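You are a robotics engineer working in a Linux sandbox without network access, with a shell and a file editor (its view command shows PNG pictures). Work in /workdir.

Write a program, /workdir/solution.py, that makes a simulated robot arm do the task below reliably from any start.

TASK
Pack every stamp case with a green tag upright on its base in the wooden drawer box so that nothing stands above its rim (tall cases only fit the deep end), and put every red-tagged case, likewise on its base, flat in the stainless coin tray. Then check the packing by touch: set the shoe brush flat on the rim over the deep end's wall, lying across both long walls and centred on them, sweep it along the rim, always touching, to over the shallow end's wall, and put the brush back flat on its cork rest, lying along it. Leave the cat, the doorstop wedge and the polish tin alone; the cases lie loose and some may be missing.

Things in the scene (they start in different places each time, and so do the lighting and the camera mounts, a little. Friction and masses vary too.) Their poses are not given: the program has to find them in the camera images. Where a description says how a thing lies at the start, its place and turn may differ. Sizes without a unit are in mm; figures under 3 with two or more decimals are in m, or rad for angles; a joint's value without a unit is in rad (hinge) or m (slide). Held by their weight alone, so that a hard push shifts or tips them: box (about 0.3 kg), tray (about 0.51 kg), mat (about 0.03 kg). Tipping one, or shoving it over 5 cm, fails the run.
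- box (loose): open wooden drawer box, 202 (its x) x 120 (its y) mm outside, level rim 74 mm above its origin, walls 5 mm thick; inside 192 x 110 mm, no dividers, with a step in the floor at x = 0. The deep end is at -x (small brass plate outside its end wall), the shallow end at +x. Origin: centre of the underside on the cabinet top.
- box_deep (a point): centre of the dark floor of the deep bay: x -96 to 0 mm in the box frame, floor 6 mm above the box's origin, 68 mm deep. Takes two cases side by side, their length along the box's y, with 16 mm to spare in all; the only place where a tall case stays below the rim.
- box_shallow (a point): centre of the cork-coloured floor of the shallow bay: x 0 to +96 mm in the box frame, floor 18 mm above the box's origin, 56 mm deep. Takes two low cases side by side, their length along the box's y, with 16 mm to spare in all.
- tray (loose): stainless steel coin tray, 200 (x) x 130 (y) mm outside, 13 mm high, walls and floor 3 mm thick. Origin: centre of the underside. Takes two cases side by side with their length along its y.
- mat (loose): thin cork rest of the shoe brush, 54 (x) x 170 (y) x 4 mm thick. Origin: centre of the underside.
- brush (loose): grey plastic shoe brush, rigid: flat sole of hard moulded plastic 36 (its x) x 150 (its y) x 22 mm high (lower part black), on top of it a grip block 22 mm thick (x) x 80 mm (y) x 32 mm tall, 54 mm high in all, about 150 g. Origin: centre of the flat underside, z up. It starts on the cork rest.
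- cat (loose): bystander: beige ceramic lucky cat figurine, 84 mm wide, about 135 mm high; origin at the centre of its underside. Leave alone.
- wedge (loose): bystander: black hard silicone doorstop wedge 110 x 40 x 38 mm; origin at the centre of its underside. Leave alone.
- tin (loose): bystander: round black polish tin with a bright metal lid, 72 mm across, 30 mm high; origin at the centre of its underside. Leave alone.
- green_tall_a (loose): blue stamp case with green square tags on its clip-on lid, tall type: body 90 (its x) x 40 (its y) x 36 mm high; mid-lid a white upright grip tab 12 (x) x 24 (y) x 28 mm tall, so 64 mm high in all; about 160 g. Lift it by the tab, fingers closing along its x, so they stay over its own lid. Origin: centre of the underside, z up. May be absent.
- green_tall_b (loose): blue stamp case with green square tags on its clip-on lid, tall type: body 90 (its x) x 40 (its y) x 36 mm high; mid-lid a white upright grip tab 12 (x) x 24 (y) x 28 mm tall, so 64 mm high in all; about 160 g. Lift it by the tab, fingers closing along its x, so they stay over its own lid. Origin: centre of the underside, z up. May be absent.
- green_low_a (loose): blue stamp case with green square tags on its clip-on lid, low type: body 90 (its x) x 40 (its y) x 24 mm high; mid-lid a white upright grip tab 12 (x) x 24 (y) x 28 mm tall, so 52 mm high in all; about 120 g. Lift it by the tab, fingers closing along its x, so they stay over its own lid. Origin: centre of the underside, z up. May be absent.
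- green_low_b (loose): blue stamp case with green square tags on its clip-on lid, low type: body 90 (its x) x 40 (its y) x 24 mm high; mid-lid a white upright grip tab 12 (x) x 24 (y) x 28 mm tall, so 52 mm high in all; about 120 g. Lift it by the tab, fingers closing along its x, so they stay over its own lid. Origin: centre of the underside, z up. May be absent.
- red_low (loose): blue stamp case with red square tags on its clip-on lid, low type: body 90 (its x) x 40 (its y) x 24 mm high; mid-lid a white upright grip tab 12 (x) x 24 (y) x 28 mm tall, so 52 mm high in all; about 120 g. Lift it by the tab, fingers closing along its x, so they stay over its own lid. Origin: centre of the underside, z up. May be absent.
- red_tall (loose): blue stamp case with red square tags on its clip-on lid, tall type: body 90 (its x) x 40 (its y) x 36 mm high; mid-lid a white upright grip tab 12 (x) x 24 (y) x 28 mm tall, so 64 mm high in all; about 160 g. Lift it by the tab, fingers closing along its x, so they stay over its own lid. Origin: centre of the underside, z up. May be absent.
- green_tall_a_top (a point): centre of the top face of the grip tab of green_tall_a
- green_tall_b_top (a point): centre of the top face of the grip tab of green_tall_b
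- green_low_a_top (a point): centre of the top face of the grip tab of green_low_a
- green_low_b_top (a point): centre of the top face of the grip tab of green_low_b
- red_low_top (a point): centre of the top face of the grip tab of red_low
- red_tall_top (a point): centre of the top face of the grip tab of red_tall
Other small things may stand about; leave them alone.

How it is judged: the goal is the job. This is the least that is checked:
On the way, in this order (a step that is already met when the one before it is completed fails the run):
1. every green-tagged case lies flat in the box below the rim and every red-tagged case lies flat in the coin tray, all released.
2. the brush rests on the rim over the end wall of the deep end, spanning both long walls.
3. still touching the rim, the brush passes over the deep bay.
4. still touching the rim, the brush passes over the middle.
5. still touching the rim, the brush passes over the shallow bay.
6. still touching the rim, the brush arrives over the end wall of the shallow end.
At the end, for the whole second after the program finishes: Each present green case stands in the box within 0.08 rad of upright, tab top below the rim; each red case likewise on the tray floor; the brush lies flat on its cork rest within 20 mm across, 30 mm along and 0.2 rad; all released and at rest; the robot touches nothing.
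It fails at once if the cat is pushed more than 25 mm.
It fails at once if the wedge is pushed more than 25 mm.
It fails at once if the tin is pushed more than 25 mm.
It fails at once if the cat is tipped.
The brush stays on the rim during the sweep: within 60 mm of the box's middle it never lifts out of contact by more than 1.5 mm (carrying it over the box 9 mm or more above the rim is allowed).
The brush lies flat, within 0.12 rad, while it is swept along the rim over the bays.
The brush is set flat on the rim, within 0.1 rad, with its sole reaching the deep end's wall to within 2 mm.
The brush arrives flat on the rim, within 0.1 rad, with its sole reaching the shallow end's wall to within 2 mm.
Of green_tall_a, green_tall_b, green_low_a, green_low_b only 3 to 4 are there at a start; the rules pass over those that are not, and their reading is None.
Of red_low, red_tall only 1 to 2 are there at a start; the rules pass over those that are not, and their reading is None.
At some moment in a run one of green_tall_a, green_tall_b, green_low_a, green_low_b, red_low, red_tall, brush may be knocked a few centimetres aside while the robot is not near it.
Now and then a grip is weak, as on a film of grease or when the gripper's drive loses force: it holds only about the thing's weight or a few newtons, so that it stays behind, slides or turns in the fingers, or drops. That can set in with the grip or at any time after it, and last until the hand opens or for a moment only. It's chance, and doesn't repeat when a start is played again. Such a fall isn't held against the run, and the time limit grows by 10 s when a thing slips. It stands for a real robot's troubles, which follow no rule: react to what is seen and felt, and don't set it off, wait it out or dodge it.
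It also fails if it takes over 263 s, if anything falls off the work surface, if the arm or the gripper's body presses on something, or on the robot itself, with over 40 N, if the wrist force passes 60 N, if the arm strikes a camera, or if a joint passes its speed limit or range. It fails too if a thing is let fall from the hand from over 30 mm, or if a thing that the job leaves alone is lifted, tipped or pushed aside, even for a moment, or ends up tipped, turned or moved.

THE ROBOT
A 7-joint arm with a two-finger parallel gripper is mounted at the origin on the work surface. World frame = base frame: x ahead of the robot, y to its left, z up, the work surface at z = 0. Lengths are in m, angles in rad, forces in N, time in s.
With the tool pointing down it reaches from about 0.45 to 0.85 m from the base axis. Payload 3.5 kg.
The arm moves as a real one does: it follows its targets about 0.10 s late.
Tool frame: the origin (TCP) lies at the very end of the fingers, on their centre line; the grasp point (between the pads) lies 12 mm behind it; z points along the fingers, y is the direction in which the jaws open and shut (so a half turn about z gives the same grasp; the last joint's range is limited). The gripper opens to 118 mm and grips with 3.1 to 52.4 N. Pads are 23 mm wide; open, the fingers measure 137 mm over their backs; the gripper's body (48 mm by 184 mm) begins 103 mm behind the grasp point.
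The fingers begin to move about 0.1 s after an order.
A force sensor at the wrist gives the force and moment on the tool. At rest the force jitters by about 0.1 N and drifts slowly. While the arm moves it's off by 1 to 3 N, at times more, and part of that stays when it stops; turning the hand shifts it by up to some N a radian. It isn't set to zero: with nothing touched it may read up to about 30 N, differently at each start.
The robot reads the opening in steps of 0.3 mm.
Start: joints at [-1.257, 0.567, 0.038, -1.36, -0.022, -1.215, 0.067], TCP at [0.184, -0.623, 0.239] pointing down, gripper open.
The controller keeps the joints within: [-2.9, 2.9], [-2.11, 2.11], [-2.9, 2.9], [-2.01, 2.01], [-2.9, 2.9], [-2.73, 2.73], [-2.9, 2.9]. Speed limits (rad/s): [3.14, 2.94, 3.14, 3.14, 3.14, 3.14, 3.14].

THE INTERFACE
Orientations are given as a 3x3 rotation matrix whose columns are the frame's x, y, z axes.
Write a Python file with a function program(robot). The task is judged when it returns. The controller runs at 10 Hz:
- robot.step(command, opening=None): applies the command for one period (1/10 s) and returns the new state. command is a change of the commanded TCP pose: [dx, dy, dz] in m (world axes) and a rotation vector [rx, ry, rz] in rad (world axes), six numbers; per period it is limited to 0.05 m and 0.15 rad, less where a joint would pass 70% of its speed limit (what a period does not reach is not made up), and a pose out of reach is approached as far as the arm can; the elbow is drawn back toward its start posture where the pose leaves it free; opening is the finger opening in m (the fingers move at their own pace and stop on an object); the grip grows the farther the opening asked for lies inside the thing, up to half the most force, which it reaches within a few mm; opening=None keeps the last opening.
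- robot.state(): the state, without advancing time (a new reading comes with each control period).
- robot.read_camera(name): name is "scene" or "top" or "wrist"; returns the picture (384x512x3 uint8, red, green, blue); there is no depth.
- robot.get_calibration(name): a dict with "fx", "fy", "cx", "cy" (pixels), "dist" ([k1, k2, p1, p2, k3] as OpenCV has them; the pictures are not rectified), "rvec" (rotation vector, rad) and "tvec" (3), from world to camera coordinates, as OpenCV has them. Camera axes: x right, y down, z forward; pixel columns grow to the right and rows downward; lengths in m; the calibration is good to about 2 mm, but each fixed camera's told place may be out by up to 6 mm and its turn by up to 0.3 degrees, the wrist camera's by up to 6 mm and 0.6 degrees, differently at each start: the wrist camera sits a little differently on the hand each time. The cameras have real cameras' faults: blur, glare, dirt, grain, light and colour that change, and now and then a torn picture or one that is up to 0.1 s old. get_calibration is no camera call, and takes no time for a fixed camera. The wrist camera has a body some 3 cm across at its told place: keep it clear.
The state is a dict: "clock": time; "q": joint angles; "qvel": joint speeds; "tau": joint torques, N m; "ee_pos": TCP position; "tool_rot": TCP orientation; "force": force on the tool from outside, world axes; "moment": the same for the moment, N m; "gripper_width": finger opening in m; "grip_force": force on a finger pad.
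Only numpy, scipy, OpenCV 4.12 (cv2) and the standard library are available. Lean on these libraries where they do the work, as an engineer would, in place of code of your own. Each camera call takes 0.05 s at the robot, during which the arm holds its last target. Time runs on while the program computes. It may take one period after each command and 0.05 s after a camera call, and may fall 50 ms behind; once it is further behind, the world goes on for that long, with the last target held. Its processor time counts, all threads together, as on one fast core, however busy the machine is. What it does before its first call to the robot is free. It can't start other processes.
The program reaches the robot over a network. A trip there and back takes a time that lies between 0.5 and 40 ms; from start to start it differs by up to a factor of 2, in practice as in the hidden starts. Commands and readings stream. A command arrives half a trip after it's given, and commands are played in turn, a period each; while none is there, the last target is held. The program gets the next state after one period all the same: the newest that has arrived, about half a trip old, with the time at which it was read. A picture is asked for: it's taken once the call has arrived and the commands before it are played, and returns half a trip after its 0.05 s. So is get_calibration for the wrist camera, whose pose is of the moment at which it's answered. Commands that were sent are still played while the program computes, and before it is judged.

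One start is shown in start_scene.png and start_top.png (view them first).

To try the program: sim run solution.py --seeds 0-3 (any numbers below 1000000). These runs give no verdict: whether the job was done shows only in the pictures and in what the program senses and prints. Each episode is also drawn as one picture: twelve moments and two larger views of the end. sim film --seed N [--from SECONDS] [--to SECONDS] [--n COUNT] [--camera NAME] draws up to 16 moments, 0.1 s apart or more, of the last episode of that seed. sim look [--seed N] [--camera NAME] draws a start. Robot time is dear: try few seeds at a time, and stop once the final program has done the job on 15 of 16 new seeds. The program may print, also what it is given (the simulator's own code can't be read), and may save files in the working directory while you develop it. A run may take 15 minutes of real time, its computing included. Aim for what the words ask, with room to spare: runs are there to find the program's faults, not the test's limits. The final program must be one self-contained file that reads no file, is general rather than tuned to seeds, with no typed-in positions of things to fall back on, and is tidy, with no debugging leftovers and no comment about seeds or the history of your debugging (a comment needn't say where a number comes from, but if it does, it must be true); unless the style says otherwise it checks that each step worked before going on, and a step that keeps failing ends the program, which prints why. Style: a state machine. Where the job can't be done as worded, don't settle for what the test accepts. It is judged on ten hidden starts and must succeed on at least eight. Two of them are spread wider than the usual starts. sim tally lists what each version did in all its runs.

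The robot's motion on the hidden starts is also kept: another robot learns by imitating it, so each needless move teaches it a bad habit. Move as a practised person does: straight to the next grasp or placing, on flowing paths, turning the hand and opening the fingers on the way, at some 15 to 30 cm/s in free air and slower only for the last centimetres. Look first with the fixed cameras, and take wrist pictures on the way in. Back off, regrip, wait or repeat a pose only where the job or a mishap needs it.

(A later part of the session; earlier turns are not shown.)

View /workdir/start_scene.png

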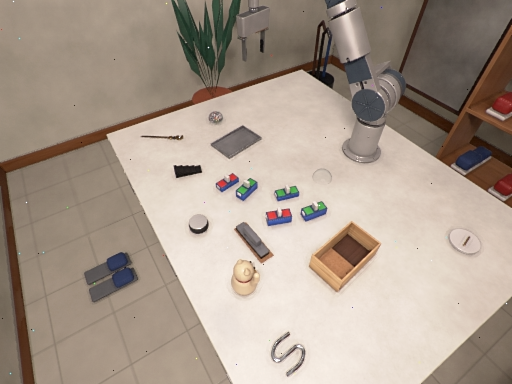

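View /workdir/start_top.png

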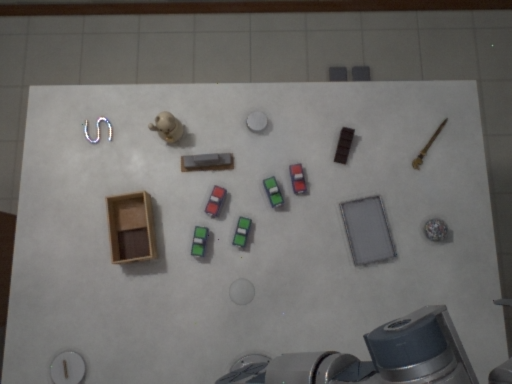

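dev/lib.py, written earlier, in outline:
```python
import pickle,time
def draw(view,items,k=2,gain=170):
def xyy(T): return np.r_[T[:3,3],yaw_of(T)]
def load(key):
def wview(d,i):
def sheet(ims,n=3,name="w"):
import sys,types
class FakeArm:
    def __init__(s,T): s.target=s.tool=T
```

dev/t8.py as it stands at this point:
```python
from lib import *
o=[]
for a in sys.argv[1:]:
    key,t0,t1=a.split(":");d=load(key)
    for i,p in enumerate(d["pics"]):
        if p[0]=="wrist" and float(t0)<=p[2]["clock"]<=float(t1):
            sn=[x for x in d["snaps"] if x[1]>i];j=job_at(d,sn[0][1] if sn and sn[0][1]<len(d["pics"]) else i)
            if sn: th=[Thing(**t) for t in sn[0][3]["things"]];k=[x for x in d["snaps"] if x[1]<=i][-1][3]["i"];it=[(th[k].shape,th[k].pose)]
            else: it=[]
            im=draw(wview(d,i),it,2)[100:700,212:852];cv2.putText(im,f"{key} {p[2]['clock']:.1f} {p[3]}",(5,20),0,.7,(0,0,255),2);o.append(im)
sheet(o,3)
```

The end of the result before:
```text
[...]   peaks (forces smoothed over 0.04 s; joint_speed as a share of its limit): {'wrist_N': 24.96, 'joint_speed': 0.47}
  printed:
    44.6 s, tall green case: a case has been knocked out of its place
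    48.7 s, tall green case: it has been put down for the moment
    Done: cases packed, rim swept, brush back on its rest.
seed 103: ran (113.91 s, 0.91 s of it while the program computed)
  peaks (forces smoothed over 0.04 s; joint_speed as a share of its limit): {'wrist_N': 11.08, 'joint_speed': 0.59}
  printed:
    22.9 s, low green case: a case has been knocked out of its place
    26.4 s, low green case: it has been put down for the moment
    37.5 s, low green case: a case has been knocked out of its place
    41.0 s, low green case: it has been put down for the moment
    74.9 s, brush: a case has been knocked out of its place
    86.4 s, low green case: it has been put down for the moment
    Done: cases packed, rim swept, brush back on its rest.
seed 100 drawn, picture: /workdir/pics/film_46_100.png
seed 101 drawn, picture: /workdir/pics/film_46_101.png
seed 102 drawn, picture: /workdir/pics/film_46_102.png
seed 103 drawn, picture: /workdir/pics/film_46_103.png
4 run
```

```bash
cd /workdir && sim run dev/dbg.py --seeds 100-103 > logs/v14.txt 2>&1; grep -v "matc\|grasp\|DBG down" logs/v14.txt | cut -c1-170
```

```text
seed 100: ran (59.09 s, 5.62 s of it while the program computed)
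  peaks (forces smoothed over 0.04 s; joint_speed as a share of its limit): {'wrist_N': 10.88, 'joint_speed': 0.42}
  printed:
    DBG survey [0.52, 0.5, 0.42, 0.79] [('tall', 0.57), ('low', 0.56), ('low', 0.54), ('low', 0.55)]
    DBG cal 0.71 [ 0.0041 -0.0004  0.0007] [-0.002  0.003  0.007]
    DBG measure low green case {'low': 0.58, 'tall': 0.42} [-0.0056  0.0008]
    DBG hand 0.65 [0.0002 0.0018] 0.65 [0.0015 0.0001 0.0004] 0.01 
    DBG box 0.38 [ 0.0016  0.0035 -0.0014] 0.015
    DBG release 0.58 [ 0.0003  0.0007 -0.0005] [ 0.    -0.002 -0.004]
    DBG measure tall green case {'low': 0.47, 'tall': 0.58} [-0.005  -0.0038]
    DBG hand 0.6 [0.0002 0.0001] 0.6 [ 0.0002  0.0002 -0.0003] 0.0 
    DBG box 0.54 [ 0.0003  0.0015 -0.0012] 0.002
    DBG placed 0.68 92 0.0006
    DBG release 0.49 [ 0.0005  0.0008 -0.0003] [ 0.013 -0.004 -0.002]
    DBG measure low green case {'low': 0.59, 'tall': 0.42} [-0.0056 -0.002 ]
    DBG hand 0.62 [ 0.0002 -0.0005] 0.62 [-0.0007  0.0002  0.    ] 0.01 
    DBG box 0.42 [-0.0036 -0.001  -0.0013] -0.001
    DBG placed 0.0 0 0.0
    DBG placed 0.67 80 0.0012
    DBG release 0.44 [ 0.0002  0.0001 -0.0004] [-0.001 -0.001 -0.   ]
    DBG measure low red case {'low': 0.63, 'tall': 0.47} [-0.0006  0.0057]
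    DBG hand 0.64 [0.0002 0.    ] 0.64 [-0.0001  0.0001  0.0004] 0.0 
    DBG tray 0.39 [0.0075 0.0032 0.0007] 0.006
    DBG release 0.57 [ 0.0003 -0.0004 -0.0005] [-0.001 -0.006  0.005]
    DBG brush [(0.07, 0.018), (0.11, 0.17), (0.05, 0.13)] 0.04
    DBG brush [(0.1, 0.02), (0.12, 0.165), (0.04, 0.143)] 0.13
    34.1 s, brush: it is not where it was
    DBG find [[388.0, 302.0], [363.0, 42.0], [238.0, 209.0]] []
    DBG find2 []
    41.0 s, brush: it cannot be found
    DBG find [[223.0, 144.0], [213.0, 125.0], [242.0, 187.0]] [(0.49, 96, array([0.753, 0.096, 0.01 ]), 0.06)]
    DBG brush [(0.52, 0.001), (0.52, 0.001), (0.14, 0.127)] 0.15
    DBG mat 0.5 [0.0041 0.0043]
    DBG hand 0.53 [-0.0011 -0.0005] 0.52 [-0.0007 -0.0003 -0.0043] 0.01 
    DBG box 0.44 [ 0.0061  0.0042 -0.0015] -0.005
    DBG placed 0.48 83 0.0035
    DBG placed 0.47 84 0.0041
    DBG placed 0.52 74 0.0045
    DBG box 0.5 [ 0.0006 -0.0029 -0.0018] 0.004
    DBG placed 0.62 78 0.0028
    DBG placed 0.56 75 0.003
    DBG placed 0.53 30 0.0032
    DBG swept 0.0004 25.9
    DBG hand 0.69 [ 0.0009 -0.0007] 0.69 [-0.0017  0.0009  0.0004] 0.03 
    DBG mat 0.53 [-0.0017 -0.0013 -0.0003] 0.004
    DBG release 0.61 [ 0.0006 -0.0003 -0.0003] [ 0.013 -0.005 -0.004]
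    DBG brush [(0.63, 0.001), (0.63, 0.001), (0.18, 0.157)] 0.06
    Done
    KEY 5069
seed 101: ran (73.57 s, 0.75 s of it while the program computed)
  peaks (forces smoothed over 0.04 s; joint_speed as a share of its limit): {'wrist_N': 27.38, 'joint_speed': 0.47}
  printed:
    DBG survey [0.51, 0.5, 0.43, 0.8] [('tall', 0.55), ('tall', 0.5), ('low', 0.5), ('low', 0.5)]
    DBG cal 0.73 [ 0.0023 -0.0008  0.0015] [ 0.    -0.002 -0.005]
    DBG measure tall green case {'low': 0.5, 'tall': 0.61} [ 0.0006 -0.0033]
    DBG hand 0.64 [0.0004 0.0031] 0.65 [0.0023 0.0001 0.0028] 0.01 
    DBG box 0.52 [-0.0029 -0.001  -0.0002] 0.008
    DBG release 0.55 [ 0.0005 -0.0019  0.0004] [-0.001 -0.002 -0.003]
    DBG measure low green case {'low': 0.61, 'tall': 0.42} [-0.0002 -0.0012]
    DBG hand 0.67 [ 0.0002 -0.0011] 0.67 [-0.0011  0.0002  0.0003] 0.0 
    DBG box 0.36 [-0.0176 -0.      0.0006] -0.002
    DBG placed 0.65 33 0.001
    13.7 s, low green case: a case has been knocked out of its place
    17.3 s, low green case: it has been put down for the moment
    DBG measure tall green case {'tall': 0.51} [0.0009 0.004 ]
    DBG hand 0.44 [-0.001  -0.0005] 0.67 [-0.0046  0.0002  0.0117] 0.0 SLIPPED
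    DBG box 0.53 [ 0.0179  0.0009 -0.0001] 0.004
    DBG release 0.62 [0.0004 0.0014 0.0003] [ 0.025 -0.001 -0.004]
    DBG measure low green case {'low': 0.61} [0.0001 0.0007]
    DBG hand 0.67 [ 0.0002 -0.0006] 0.67 [-0.0006  0.0002  0.0002] 0.0 
    DBG box 0.4 [-0.0176 -0.0023  0.0006] -0.0
    DBG placed 0.6 37 0.002
    28.7 s, low green case: a case has been knocked out of its place
    32.4 s, low green case: it has been put down for the moment
    DBG measure tall green case {'tall': 0.53} [-0.0007  0.0039]
    DBG hand 0.44 [-0.001  -0.0003] 0.68 [-0.0043  0.0002  0.0113] 0.0 SLIPPED
    DBG box 0.54 [ 0.0176  0.0023 -0.0001] 0.002
    DBG release 0.62 [0.0003 0.0014 0.0004] [ 0.025  0.001 -0.005]
    DBG measure low green case {'low': 0.55} [-0.0322 -0.0271]
    DBG hand 0.66 [0.0002 0.0018] 0.66 [0.0018 0.0002 0.0002] 0.0 
    DBG box 0.4 [-0.0005 -0.0023  0.    ] -0.004
    DBG placed 0.63 34 0.0019
    DBG release 0.62 [ 0.0002 -0.0001 -0.0004] [ 0.    -0.005  0.001]
    DBG measure tall green case {'low': 0.69, 'tall': 0.49} [0.0055 0.0013]
    DBG hand 0.69 [ 0.0001 -0.0012] 0.69 [-0.0012  0.0002 -0.0001] 0.0 
    DBG box 0.42 [ 0.0002  0.0011 -0.0002] 0.002
    DBG placed 0.0 0 0.0104
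    DBG placed 0.65 93 0.0003
    DBG release 0.56 [ 0.0005  0.0002 -0.0002] [-0.002 -0.001 -0.001]
    DBG measure low red case {'low': 0.68, 'tall': 0.52} [ 0.0007 -0.0015]
    DBG hand 0.71 [ 0.0002 -0.0017] 0.72 [-0.0015  0.0002  0.0003] 0.01 
    DBG tray 0.52 [-0.0042  0.      0.0001] -0.0
    DBG release 0.65 [ 0.0004  0.0002 -0.0005] [ 0.001 -0.002  0.003]
    DBG brush [(0.64, 0.007), (0.64, 0.007), (0.15, 0.046)] 0.01
    DBG mat 0.53 [-0.0011 -0.0001]
    DBG hand 0.51 [0.0003 0.0001] 0.51 [-0.0006  0.0004 -0.0039] 0.02 
    DBG box 0.46 [ 0.0004  0.0031 -0.0013] 0.001
    DBG placed 0.6 89 0.0036
    DBG placed 0.59 91 0.0025
    DBG placed 0.7 78 0.0028
    DBG box 0.5 [ 0.0003 -0.0033  0.0003] 0.0
    DBG placed 0.67 82 0.0028
    DBG placed 0.58 92 0.0026
    DBG placed 0.6 48 0.0027
    DBG swept 0.0003 26.2
    DBG hand 0.68 [-0.0002  0.0001] 0.68 [-0.0005  0.     -0.0027] 0.03 
    DBG mat 0.54 [ 0.0006  0.0005 -0.0003] -0.006
    DBG release 0.61 [-0.0013  0.0006 -0.0005] [ 0.011 -0.    -0.007]
    DBG brush [(0.65, 0.003), (0.65, 0.003), (0.15, 0.239)] 0.06
    Done
    KEY 9211
seed 102: ran (80.93 s, 1.01 s of it while the program computed)
  peaks (forces smoothed over 0.04 s; joint_speed as a share of its limit): {'wrist_N': 24.88, 'joint_speed': 0.47}
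  printed:
    DBG survey [0.56, 0.55, 0.43, 0.94] [('tall', 0.56), ('tall', 0.55), ('low', 0.53), ('low', 0.52), ('tall', 0.56), ('low', 0.54)]
    DBG cal 0.69 [-0.0021  0.0009 -0.0055] [-0.004  0.001 -0.003]
    DBG measure low green case {'low': 0.68, 'tall': 0.48} [0.0039 0.0019]
    DBG hand 0.66 [0.0002 0.0004] 0.66 [0.     0.0002 0.0006] 0.01 
    DBG box 0.48 [ 0.     -0.0038 -0.0011] 0.014
    DBG release 0.52 [ 0.0008 -0.001  -0.0005] [0.003 0.001 0.004]
    DBG measure tall red case {'low': 0.56, 'tall': 0.66} [ 0.0029 -0.0007]
    DBG hand 0.68 [ 0.0001 -0.0001] 0.69 [-0.0004  0.0001  0.0006] 0.01 
    DBG tray 0.45 [-0.002  -0.0046 -0.0003] 0.011
    DBG release 0.58 [ 0.0006  0.0002 -0.0005] [ 0.002 -0.002  0.001]
    DBG measure tall green case {'low': 0.52, 'tall': 0.61} [ 0.0024 -0.0041]
    DBG hand 0.65 [0.0003 0.0002] 0.66 [-0.0004  0.0002  0.0007] 0.01 
    DBG box 0.52 [ 0.0027  0.0036 -0.0003] 0.02
    DBG placed 0.6 87 0.0188
    DBG release 0.52 [ 0.0001 -0.0009 -0.0005] [-0.003 -0.001 -0.001]
    DBG measure low green case {'low': 0.68, 'tall': 0.5} [0.0035 0.0006]
    DBG hand 0.67 [ 0.0002 -0.0001] 0.67 [-0.0003  0.0002  0.    ] 0.01 
    DBG box 0.48 [ 0.     -0.0014 -0.0003] -0.001
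    DBG placed 0.0 0 0.014
    DBG placed 0.65 80 0.0016
    DBG release 0.51 [ 0.0003  0.0001 -0.0003] [-0.002  0.002 -0.002]
    DBG measure low red case {'low': 0.65, 'tall': 0.5} [ 0.0023 -0.0029]
    DBG hand 0.69 [ 0.0001 -0.0004] 0.69 [-0.0007  0.0001  0.0007] 0.0 
    DBG tray 0.6 [-0.0026  0.001  -0.0016] 0.007
    DBG placed 0.68 92 0.0018
    DBG release 0.56 [ 0.0003 -0.0004 -0.0005] [-0.002 -0.001 -0.   ]
    DBG measure tall green case {'low': 0.5, 'tall': 0.58} [ 0.0021 -0.005 ]
    DBG hand 0.66 [0.0002 0.0016] 0.66 [0.0013 0.0001 0.0005] 0.01 
    DBG box 0.49 [ 0.008   0.0013 -0.0001] -0.001
    DBG placed 0.61 89 0.0004
    DBG placed 0.55 92 0.001
    DBG placed 0.63 58 0.0014
    44.5 s, tall green case: a case has been knocked out of its place
    48.7 s, tall green case: it has been put down for the moment
    DBG measure tall green case {'tall': 0.57} [0.0004 0.0001]
    DBG hand 0.65 [0.0002 0.0004] 0.65 [-0.      0.0001  0.0006] 0.01 
    DBG box 0.48 [-0.0081 -0.0006 -0.0005] 0.001
    DBG placed 0.64 94 0.0005
    DBG placed 0.57 92 0.0005
    DBG release 0.49 [ 0.0003  0.0006 -0.0003] [ 0.01  -0.    -0.002]
    DBG measure tall green case {'tall': 0.67} [-0.0002 -0.0003]
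    DBG hand 0.66 [ 0.0002 -0.0002] 0.66 [-0.0004  0.0002  0.0001] 0.01 
    DBG box 0.22 [0.009  0.0008 0.0004] -0.001
    DBG placed 0.58 102 0.0006
    DBG placed 0.56 92 0.001
    DBG placed 0.62 58 0.0012
    DBG release 0.52 [-0.0001  0.0012 -0.0002] [ 0.005  0.002 -0.003]
    DBG brush [(0.5, 0.003), (0.5, 0.003), (0.07, 0.136)] 0.04
    DBG mat 0.44 [ 0.0019 -0.0048]
    DBG hand 0.48 [ 0.0002 -0.0003] 0.5 [-0.0011  0.0004 -0.0012] 0.02 
    DBG box 0.45 [ 0.0015  0.0003 -0.    ] -0.003
    DBG placed 0.47 83 0.0013
    DBG placed 0.38 54 0.002
    DBG placed 0.43 93 0.0014
    DBG placed 0.51 72 0.0014
    DBG box 0.46 [ 0.0009 -0.0012  0.0001] 0.004
    DBG placed 0.48 83 0.0013
    DBG placed 0.56 79 0.0031
    DBG placed 0.45 81 0.0012
    DBG placed 0.41 20 0.0011
    DBG swept -0.0007 25.9
    DBG hand 0.65 [-0.0003 -0.0007] 0.67 [-0.0018 -0.     -0.0028] 0.03 
    DBG mat 0.53 [-0.0005 -0.0005 -0.0002] -0.007
    DBG release 0.46 [-0.0006 -0.0005 -0.0014] [ 0.008  0.004 -0.003]
    DBG brush [(0.49, 0.001), (0.49, 0.001), (0.06, 0.127)] 0.06
    Done
    KEY 5620
seed 103: ran (97.62 s, 1.07 s of it while the program computed)
  peaks (forces smoothed over 0.04 s; joint_speed as a share of its limit): {'wrist_N': 17.21, 'joint_speed': 0.51}
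  printed:
    DBG survey [0.52, 0.55, 0.43, 0.85] [('tall', 0.56), ('low', 0.54), ('tall', 0.54), ('low', 0.5), ('low', 0.54)]
    DBG cal 0.73 [ 0.0022 -0.0033 -0.0007] [-0.001 -0.002  0.003]
    DBG measure tall green case {'low': 0.51, 'tall': 0.62} [-0.0015  0.0014]
    DBG hand 0.61 [ 0.     -0.0021] 0.62 [-0.0023  0.      0.0003] 0.0 
    DBG box 0.54 [-0.0001 -0.0018 -0.001 ] 0.008
    DBG release 0.55 [-0.0006  0.     -0.0005] [ 0.019 -0.003 -0.003]
    DBG measure low red case {'low': 0.66, 'tall': 0.48} [ 0.0046 -0.0025]
    DBG hand 0.66 [0.0002 0.0019] 0.66 [0.0017 0.0001 0.0004] 0.0 
    DBG tray 0.47 [-0.0094 -0.0018  0.    ] -0.005
    DBG release 0.58 [-0.0014 -0.0003 -0.0004] [0.004 0.    0.002]
    DBG measure low green case {'low': 0.62, 'tall': 0.45} [0.0017 0.0012]
    DBG hand 0.67 [ 0.0001 -0.0004] 0.67 [-0.0006  0.0001  0.0002] 0.01 
    DBG box 0.29 [-0.0171 -0.0017  0.    ] -0.002
    DBG placed 0.65 32 0.0017
    22.9 s, low green case: a case has been knocked out of its place
    26.4 s, low green case: it has been put down for the moment
    DBG measure tall green case {'tall': 0.45} [-0.0025  0.0051]
    DBG hand 0.42 [-0.0014 -0.0006] 0.62 [-0.0053  0.0001  0.0124] 0.01 SLIPPED
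    DBG box 0.52 [ 0.0174  0.0017 -0.0006] 0.002
    DBG release 0.57 [ 0.0006  0.0002 -0.0007] [-0.001 -0.001 -0.003]
    DBG measure low green case {'low': 0.65} [ 0.0005 -0.0006]
    DBG hand 0.67 [0.0001 0.001 ] 0.67 [0.0009 0.0001 0.0003] 0.0 
    DBG box 0.29 [-0.0159 -0.0019 -0.0001] -0.0
    DBG placed 0.64 34 0.0016
    37.5 s, low green case: a case has been knocked out of its place
    41.0 s, low green case: it has been put down for the moment
    DBG measure tall green case {'tall': 0.48} [-0.0028  0.0053]
    DBG hand 0.4 [-0.0014  0.0003] 0.62 [-0.0044  0.0001  0.0121] 0.0 SLIPPED
    DBG box 0.53 [ 0.0158  0.0018 -0.0005] 0.0
    DBG release 0.58 [ 0.0002  0.0013 -0.0003] [ 0.024 -0.002 -0.005]
    DBG measure low green case {'low': 0.65} [ 0.0006 -0.0006]
    DBG hand 0.67 [0.0001 0.001 ] 0.67 [0.0008 0.0001 0.0003] 0.0 
    DBG box 0.29 [-0.0159 -0.0018 -0.0001] -0.0
    DBG placed 0.64 34 0.0016
    52.1 s, low green case: a case has been knocked out of its place
    55.6 s, low green case: it has been put down for the moment
    DBG measure tall green case {'tall': 0.48} [-0.0026  0.0045]
    DBG hand 0.41 [-0.0014 -0.0003] 0.62 [-0.0051  0.0001  0.0122] 0.01 SLIPPED
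    DBG box 0.53 [ 0.0159  0.0018 -0.0005] 0.0
    DBG release 0.57 [ 0.0004  0.0012 -0.0003] [ 0.023 -0.003 -0.004]
    DBG measure low green case {'low': 0.65} [ 0.0005 -0.0006]
    DBG hand 0.63 [0.0001 0.0026] 0.68 [0.001  0.0001 0.004 ] 0.01 
    DBG box 0.35 [ 0.0002 -0.0018 -0.0006] 0.004
    DBG placed 0.63 36 0.0016
    DBG release 0.59 [ 0.0003 -0.0016  0.0005] [ 0.003 -0.002  0.001]
    DBG measure low green case {'low': 0.62, 'tall': 0.45} [0.0307 0.0298]
    DBG hand 0.69 [ 0.0001 -0.0011] 0.69 [-0.0011  0.0001  0.0001] 0.0 
    DBG box 0.44 [-0.0006  0.0007 -0.001 ] -0.005
    DBG placed 0.0 0 0.0
    DBG placed 0.64 99 0.0003
    DBG release 0.57 [ 0.0001 -0.0005 -0.0006] [-0.003 -0.005  0.003]
    DBG measure tall green case {'low': 0.49, 'tall': 0.57} [0.0025 0.0005]
    DBG hand 0.63 [ 0.0001 -0.    ] 0.64 [-0.0005  0.0001  0.0005] 0.01 
    DBG box 0.56 [ 0.0022  0.0012 -0.0005] -0.0
    DBG placed 0.6 102 0.0016
    DBG placed 0.66 99 0.0013
    DBG placed 0.63 92 0.0008
    DBG release 0.57 [ 0.0006 -0.0002 -0.0007] [-0.    -0.007  0.001]
    DBG brush [(0.59, 0.008), (0.03, 0.167), (0.02, 0.193)] 0.09
    DBG mat 0.44 [ 0.0001 -0.003 ]
    DBG hand 0.48 [ 0.0005 -0.0014] 0.49 [-0.0028  0.0004  0.0048] 0.04 
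    DBG box 0.42 [-0.0005  0.0015 -0.0011] 0.003
    DBG placed 0.58 77 0.0021
    DBG placed 0.63 79 0.0013
    DBG placed 0.39 39 0.0069
    DBG placed 0.57 75 0.0021
    DBG box 0.46 [-0.0009 -0.0024 -0.0006] -0.002
    DBG placed 0.48 82 0.0024
    DBG placed 0.53 52 0.0022
    DBG placed 0.54 80 0.0014
    DBG placed 0.56 74 0.0025
    DBG swept -0.0015 26.2
    DBG hand 0.67 [-0.0001  0.0001] 0.68 [-0.0003  0.0001 -0.0036] 0.02 
    DBG mat 0.55 [-0.0005 -0.0006 -0.0003] 0.002
    DBG release 0.55 [-0.0004 -0.0002  0.0004] [ 0.009  0.005 -0.003]
    DBG brush [(0.59, 0.002), (0.6, 0.001), (0.02, 0.167)] 0.02
    Done
    KEY 5356
seed 100 drawn, picture: /workdir/pics/film_50_100.png
seed 101 drawn, picture: /workdir/pics/film_50_101.png
seed 102 drawn, picture: /workdir/pics/film_50_102.png
seed 103 drawn, picture: /workdir/pics/film_50_103.png
4 run
```

```bash
cd /workdir/dev && cat > t12.py <<'E'
from lib import *
o=[]
for key,t in (("9211",13.6),("5356",22.8),("5620",44.4),("5620",62.5)):
    d=load(key)
    i=min((i for i,p in enumerate(d["pics"]) if p[0]=="wrist" and p[3]=="CARRY"),key=lambda i:abs(d["pics"][i][2]["clock"]-t))
    j=job_at(d,i);v=wview(d,i);print(key,d["pics"][i][2]["clock"])
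    o.append(draw(v,[(BOX,j.box)]))
sheet(o,2)
d=load("5069");o=[]
for i,p in enumerate(d["pics"]):
    if p[0]=="wrist" and 33<p[2]["clock"]<46:
        j=job_at(d,i);im=draw(wview(d,i),[(BRUSH,j.brush.pose)],1);cv2.putText(im,f"{p[2]['clock']:.1f} {p[3]}",(5,20),0,.7,(0,0,255),2);o.append(im)
sheet(o,3,"w2")
E
python3 t12.py
```

View /workdir/pics/w.png

View /workdir/pics/w2.png

```text
9211 13.7333
5356 22.8583
5620 44.5333
5620 60.9917
```

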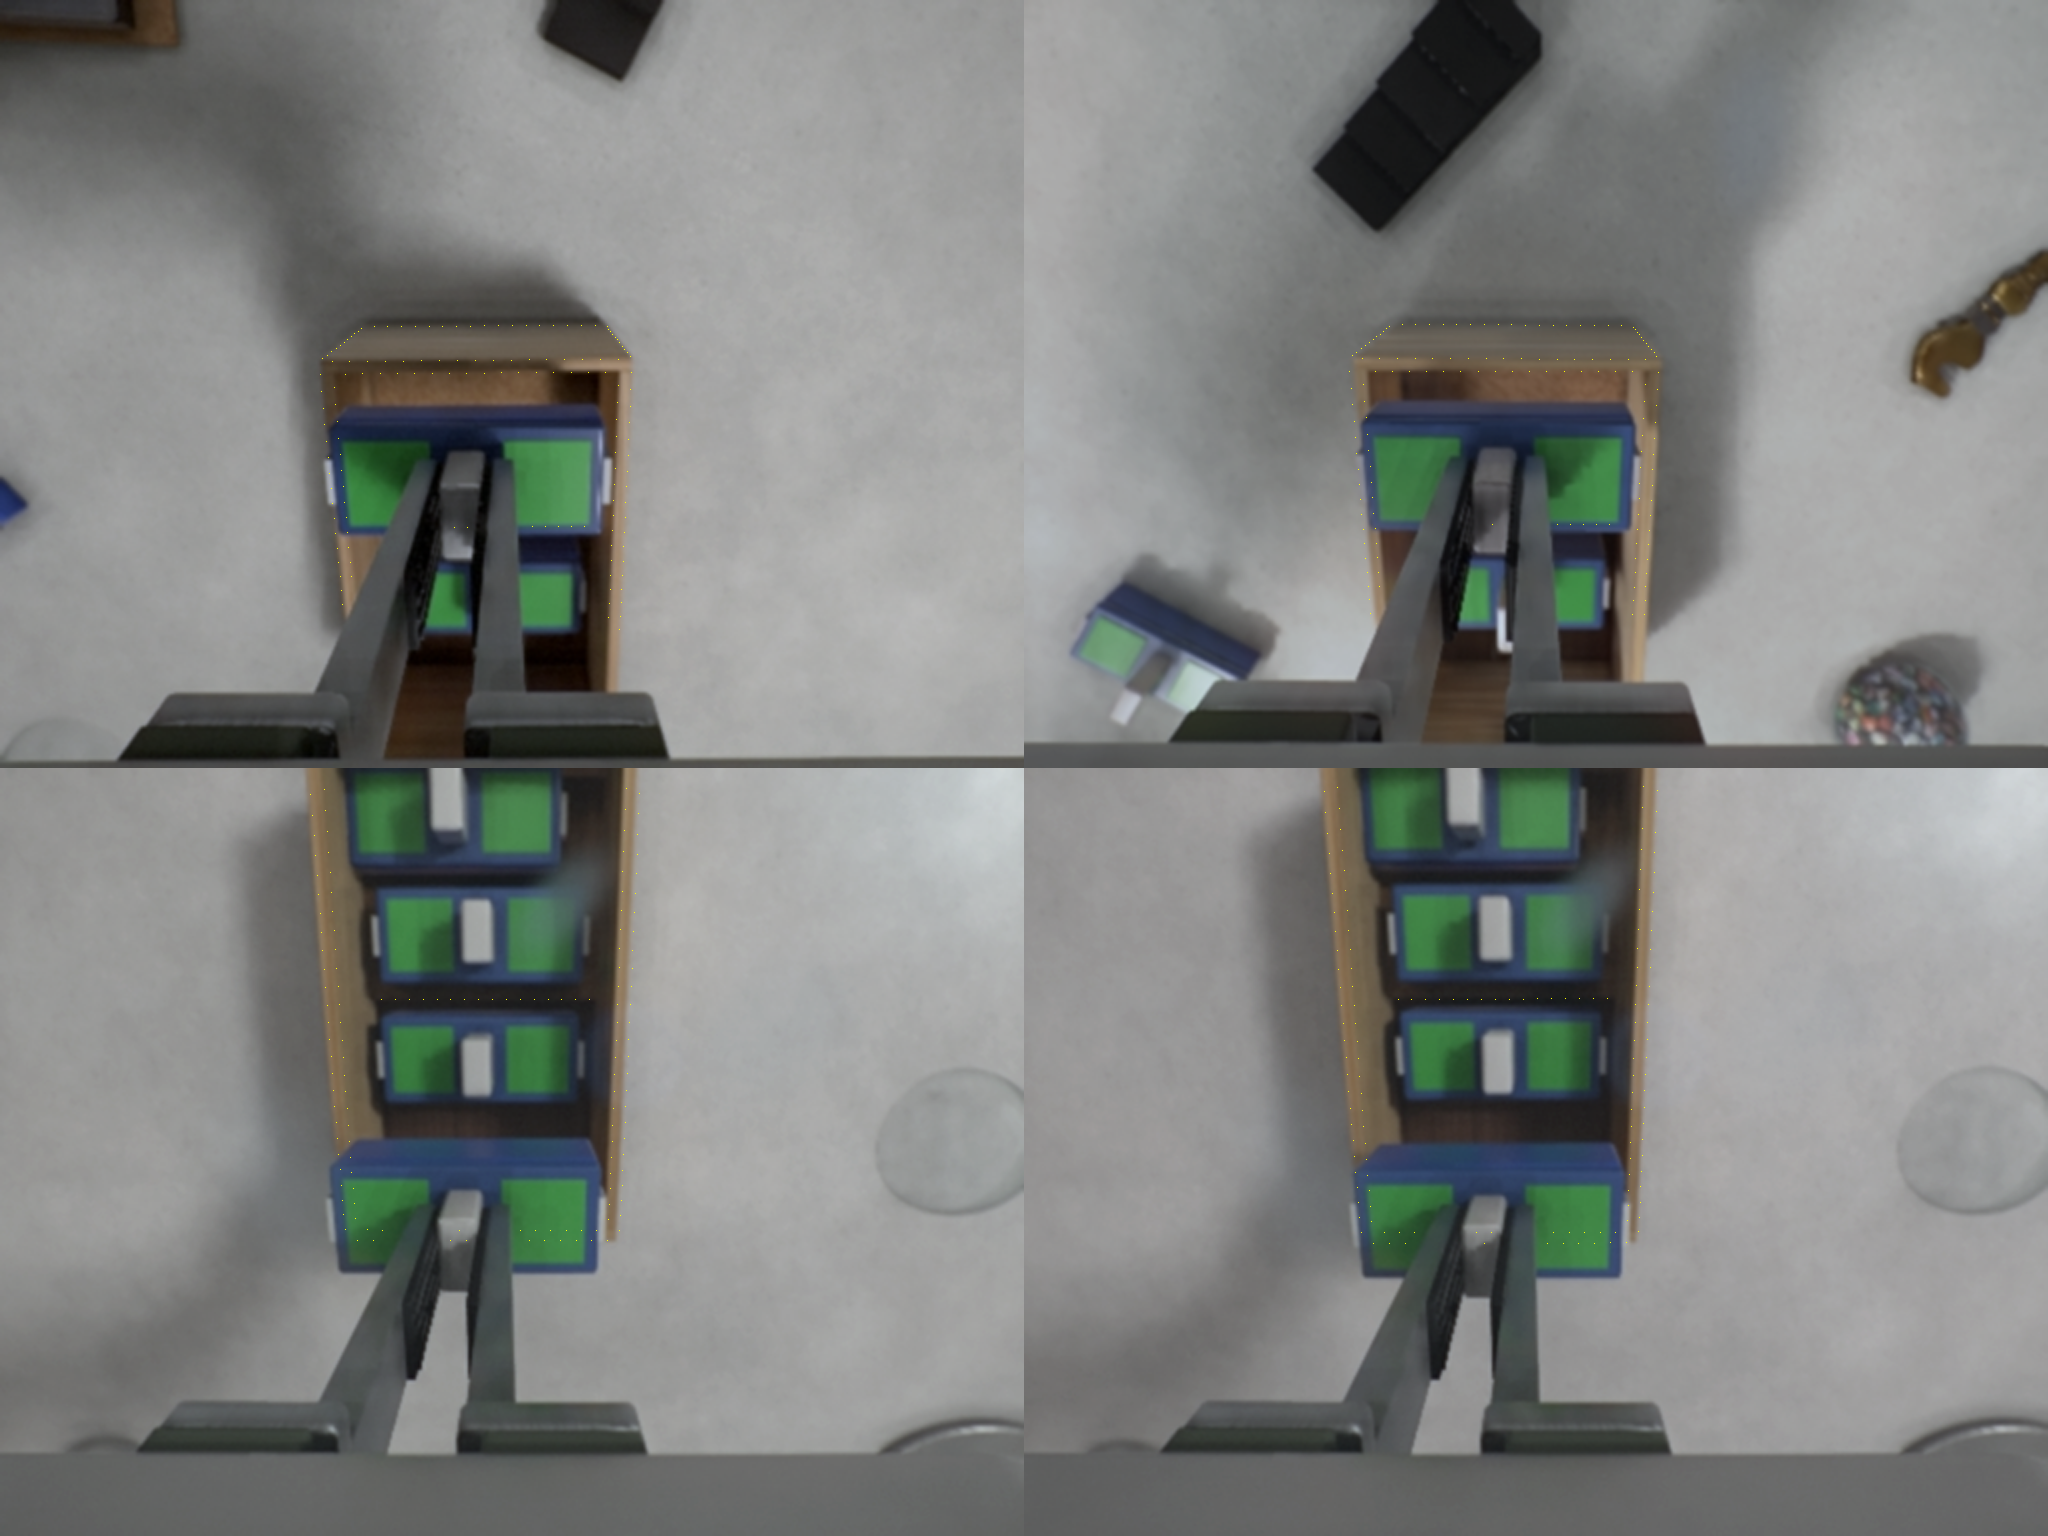

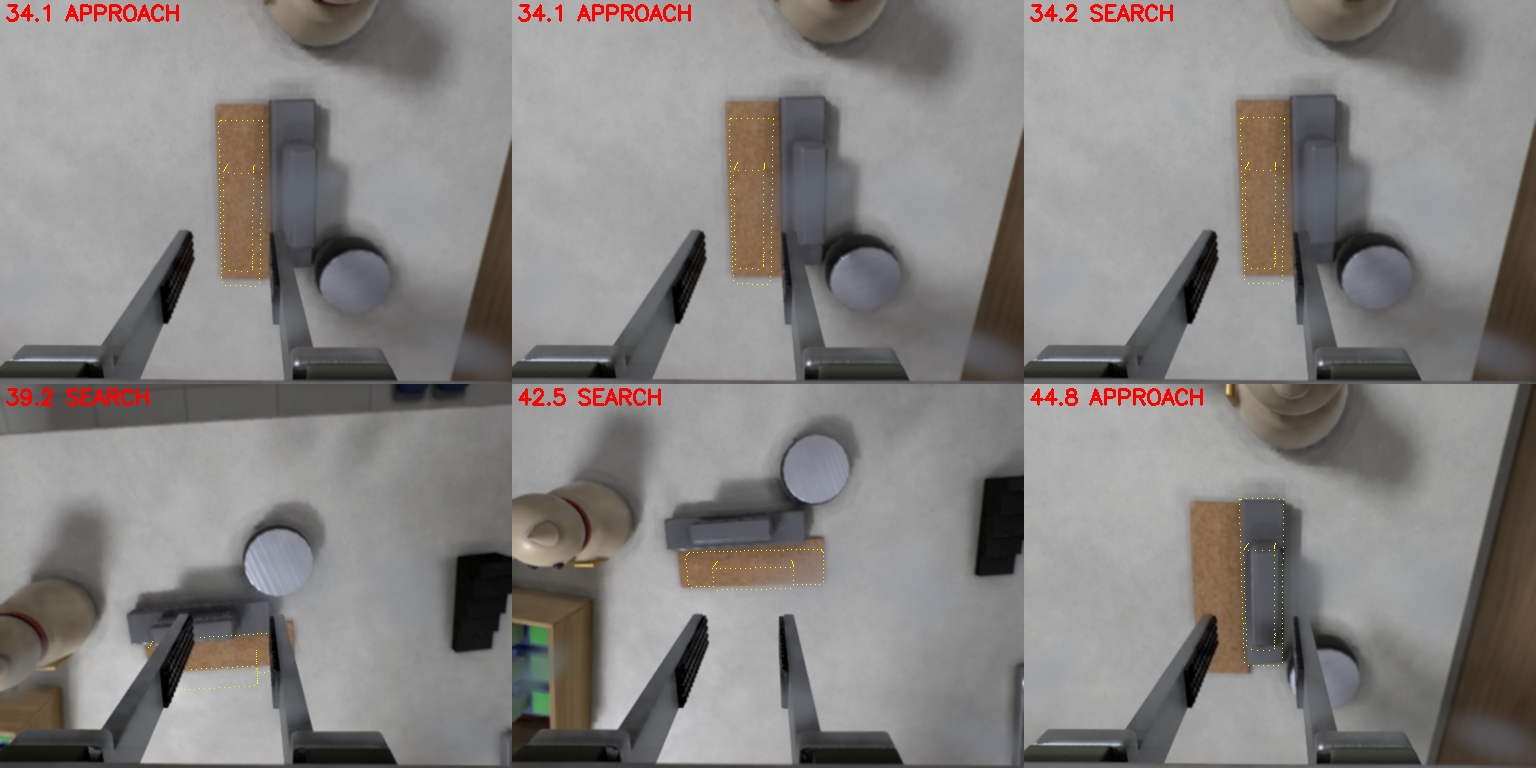

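```bash
cd /workdir/dev && ls -t ../data/*.pkl | head -40 | xargs -n1 basename | tr '\n' ' '; cat wrap.py; cat > t13.py <<'E'
from lib import *
import builtins
for key in sys.argv[1:]:
    d=load(key)
    for i,p in enumerate(d["pics"]):
        if p[0]=="wrist" and p[3] in("CARRY",):
            j=job_at(d,i);v=wview(d,i);t=j.thing
            tool=j.arm.tool
            if gap(tool,j.box)>0.12 or t.grasp is None: continue
            t.pose=tool@inverse(t.grasp);oth=j.surroundings(None)
            out={}
            t0=time.time()
            for dx in np.arange(-.016,.0161,.004):
                r=fit([v],BOX,j.box@flat(dx,0),(0.002,0.018,0,0,0,0.05),(0.005,0.005,0.002,0,0,0.03),oth)
                x=(inverse(j.box)@r.pose)[0,3];k=round(x*500)*2
                if k not in out or out[k][0]<r.score: out[k]=(round(r.score,2),round(r.seen))
            print(key,round(p[2]["clock"],1),str(t)[:5],"ms",round((time.time()-t0)*1e3),sorted(out.items(),key=lambda a:-a[1][0])[:4])
E
python3 t13.py 9211 5356 5620 5069 0075 5761 5309
```

```text
r5356.pkl r5620.pkl r9211.pkl r5069.pkl r0075.pkl r5309.pkl r5761.pkl r8870.pkl r6755.pkl r9300.pkl r8203.pkl r1250.pkl r4477.pkl r1093.pkl r9459.pkl r0423.pkl r2482.pkl r8561.pkl r5846.pkl r3688.pkl r4178.pkl he.pkl ex.pkl g11.pkl g10.pkl g9.pkl g8.pkl g7.pkl g6.pkl g5.pkl g4.pkl g3.pkl g2.pkl g1.pkl g0.pkl 

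import pickle, traceback
np.set_printoptions(suppress=True, legacy="1.25", linewidth=200)
_program = program
class Rec:
    def __init__(s, r): s.r = r; s.log = []; s.pics = []; s.cal = {}; s.hook = None
    def state(s): return s.r.state()
    def step(s, c, o=None):
        if s.hook: o = s.hook(o)
        st = s.r.step(c, o); s.log.append((np.array(c), o, st, s.where)); return st
    def read_camera(s, n):
        im = s.r.read_camera(n); s.pics.append((n, im, s.r.state(), s.where)); return im
    def get_calibration(s, n):
        s.cal[n] = s.r.get_calibration(n); return s.cal[n]
def program(robot):
    r = Rec(robot); r.where = ""; job = Job(r); snaps = []
    for st in State:
        if st is State.DONE: continue
        def w(f=getattr(job, st.name.lower()), n=st.name):
            r.where = n
            snaps.append((n, len(r.pics), r.state()["clock"], pickle.dumps(dict(box=job.box, tray=job.tray, mat=job.mat, cat=job.cat, held=job.held, checked=job.checked, spots=job.spots, swept=job.swept, target=job.arm.target, things=[dict(vars(t), views=()) for t in job.cases + [job.brush] if t], i=(job.cases + [job.brush]).index(job.thing) if job.thing else None))))
            return f()
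        setattr(job, st.name.lower(), w)
    if "INJECT" in globals(): INJECT(r, job)
    try:
        job.run(); print("Done")
    except GiveUp as e: print("GIVEUP", e)
    except Exception: print(traceback.format_exc())
    finally:
        key = "%04d" % (int(abs(r.cal["top"]["tvec"][1]) * 1e6) % 10000); print("KEY", key)
        pickle.dump(dict(log=r.log, pics=r.pics, cal=r.cal, mount=job.arm.mount, snaps=snaps), open(f"data/r{key}.pkl", "wb"))
9211 7.6 tall  ms 119 [(-2, (0.52, 139)), (-8, (0.27, 138)), (4, (0.22, 138)), (14, (0.22, 137))]
9211 13.7 low g ms 111 [(-16, (0.35, 93)), (0, (0.35, 111)), (-4, (0.32, 114)), (-18, (0.31, 83))]
9211 21.5 tall  ms 110 [(18, (0.54, 139)), (8, (0.22, 140)), (2, (0.17, 140)), (-4, (0.13, 139))]
9211 28.7 low g ms 115 [(-18, (0.4, 86)), (0, (0.38, 102)), (-4, (0.35, 106)), (4, (0.3, 105))]
9211 36.6 tall  ms 113 [(18, (0.54, 141)), (14, (0.23, 142)), (8, (0.22, 141)), (2, (0.19, 142))]
9211 44.0 low g ms 109 [(0, (0.39, 101)), (-18, (0.35, 76)), (-14, (0.34, 86)), (-6, (0.31, 106))]
9211 50.8 low g ms 121 [(0, (0.42, 134)), (4, (0.28, 137)), (-10, (0.27, 131)), (-8, (0.27, 131))]
9211 64.9 brush ms 135 [(0, (0.46, 102)), (-4, (0.33, 107)), (-10, (0.3, 133)), (10, (0.3, 96))]
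5356 8.0 tall  ms 110 [(0, (0.54, 139)), (-6, (0.3, 138)), (6, (0.17, 141)), (14, (0.15, 140))]
5356 22.9 low g ms 112 [(0, (0.31, 111)), (-18, (0.3, 94)), (-16, (0.29, 94)), (-4, (0.27, 114))]
5356 30.4 tall  ms 110 [(18, (0.52, 146)), (8, (0.24, 148)), (12, (0.24, 147)), (-16, (0.17, 146))]
5356 37.5 low g ms 111 [(0, (0.32, 110)), (-16, (0.29, 94)), (-2, (0.29, 110)), (6, (0.18, 114))]
5356 45.1 tall  ms 110 [(16, (0.53, 146)), (10, (0.24, 145)), (6, (0.23, 148)), (-14, (0.16, 146))]
5356 52.1 low g ms 113 [(0, (0.32, 110)), (-16, (0.29, 94)), (-2, (0.29, 110)), (2, (0.27, 111))]
5356 59.7 tall  ms 111 [(16, (0.53, 146)), (10, (0.24, 145)), (6, (0.23, 148)), (-12, (0.17, 144))]
5356 66.7 low g ms 116 [(0, (0.33, 110)), (-14, (0.28, 95)), (-10, (0.21, 109)), (6, (0.2, 114))]
5356 73.3 low g ms 125 [(0, (0.44, 136)), (-6, (0.35, 133)), (-8, (0.23, 133)), (10, (0.22, 107))]
5356 80.6 tall  ms 115 [(2, (0.56, 103)), (14, (0.45, 85)), (16, (0.45, 85)), (-14, (0.44, 106))]
5356 88.7 brush ms 136 [(0, (0.42, 110)), (12, (0.3, 98)), (16, (0.3, 96)), (-6, (0.29, 113))]
5620 8.2 low g ms 115 [(0, (0.5, 102)), (-16, (0.3, 87)), (-4, (0.29, 104)), (4, (0.25, 99))]
5620 22.7 tall  ms 112 [(2, (0.52, 144)), (8, (0.25, 145)), (-2, (0.24, 145)), (-12, (0.14, 132))]
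5620 29.1 low g ms 116 [(0, (0.48, 125)), (-4, (0.28, 125)), (-12, (0.24, 102)), (6, (0.21, 129))]
5620 44.5 tall  ms 109 [(8, (0.49, 94)), (20, (0.48, 76)), (0, (0.37, 95)), (-12, (0.18, 87))]
5620 53.2 tall  ms 114 [(-8, (0.48, 127)), (-4, (0.28, 122)), (-12, (0.24, 122)), (8, (0.19, 125))]
5620 61.0 tall  ms 109 [(20, (0.46, 79)), (0, (0.38, 101)), (8, (0.22, 84)), (-10, (0.19, 93))]
5620 70.9 brush ms 145 [(2, (0.45, 156)), (6, (0.33, 159)), (8, (0.33, 160)), (-16, (0.3, 130))]
5069 8.3 low g ms 106 [(2, (0.38, 115)), (-16, (0.31, 101)), (-2, (0.27, 113)), (6, (0.26, 117))]
5069 14.9 tall  ms 116 [(0, (0.54, 139)), (-6, (0.32, 138)), (-18, (0.21, 137)), (6, (0.18, 141))]
5069 22.6 low g ms 121 [(0, (0.46, 128)), (-4, (0.42, 125)), (2, (0.36, 128)), (18, (0.21, 101))]
5069 49.0 brush ms 140 [(6, (0.44, 158)), (-2, (0.35, 140)), (-8, (0.34, 137)), (-6, (0.34, 137))]
0075 7.5 low g ms 107 [(0, (0.42, 100)), (-2, (0.4, 101)), (4, (0.27, 104)), (-18, (0.25, 80))]
0075 14.8 tall  ms 117 [(-2, (0.54, 139)), (-8, (0.31, 139)), (4, (0.17, 141)), (10, (0.15, 141))]
0075 36.5 tall  ms 107 [(0, (0.57, 101)), (-14, (0.48, 101)), (14, (0.31, 97)), (8, (0.29, 99))]
0075 50.6 low g ms 119 [(0, (0.42, 102)), (-4, (0.29, 106)), (6, (0.27, 106)), (-18, (0.26, 73))]
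0075 57.8 low g ms 132 [(0, (0.45, 137)), (-6, (0.35, 134)), (-8, (0.22, 133)), (4, (0.21, 139))]
0075 65.4 brush ms 141 [(0, (0.49, 99)), (10, (0.44, 95)), (6, (0.42, 96)), (14, (0.36, 95))]
5761 7.3 low g ms 103 [(0, (0.52, 100)), (-4, (0.39, 103)), (-16, (0.33, 90)), (4, (0.29, 104))]
5761 14.6 tall  ms 114 [(0, (0.59, 138)), (-18, (0.23, 136)), (-10, (0.22, 139)), (-6, (0.22, 138))]
5761 22.8 tall  ms 107 [(0, (0.6, 103)), (8, (0.27, 98)), (-10, (0.24, 92)), (14, (0.19, 97))]
5761 31.2 low g ms 126 [(-2, (0.52, 127)), (-6, (0.37, 125)), (10, (0.34, 97)), (16, (0.27, 99))]
5761 47.4 brush ms 136 [(2, (0.46, 94)), (12, (0.4, 92)), (-4, (0.39, 97)), (6, (0.37, 94))]
5309 8.8 tall  ms 108 [(4, (0.48, 147)), (-2, (0.23, 144)), (18, (0.17, 145)), (-10, (0.15, 145))]
5309 15.6 low g ms 111 [(0, (0.41, 111)), (-18, (0.3, 94)), (-4, (0.29, 116)), (4, (0.27, 114))]
5309 40.2 tall  ms 107 [(0, (0.56, 105)), (-10, (0.43, 106)), (10, (0.4, 102)), (14, (0.31, 99))]
5309 48.1 low g ms 131 [(0, (0.51, 127)), (-6, (0.36, 125)), (12, (0.26, 98)), (-8, (0.23, 124))]
5309 56.9 brush ms 146 [(2, (0.52, 144)), (6, (0.38, 147)), (8, (0.38, 147)), (-14, (0.34, 134))]
```

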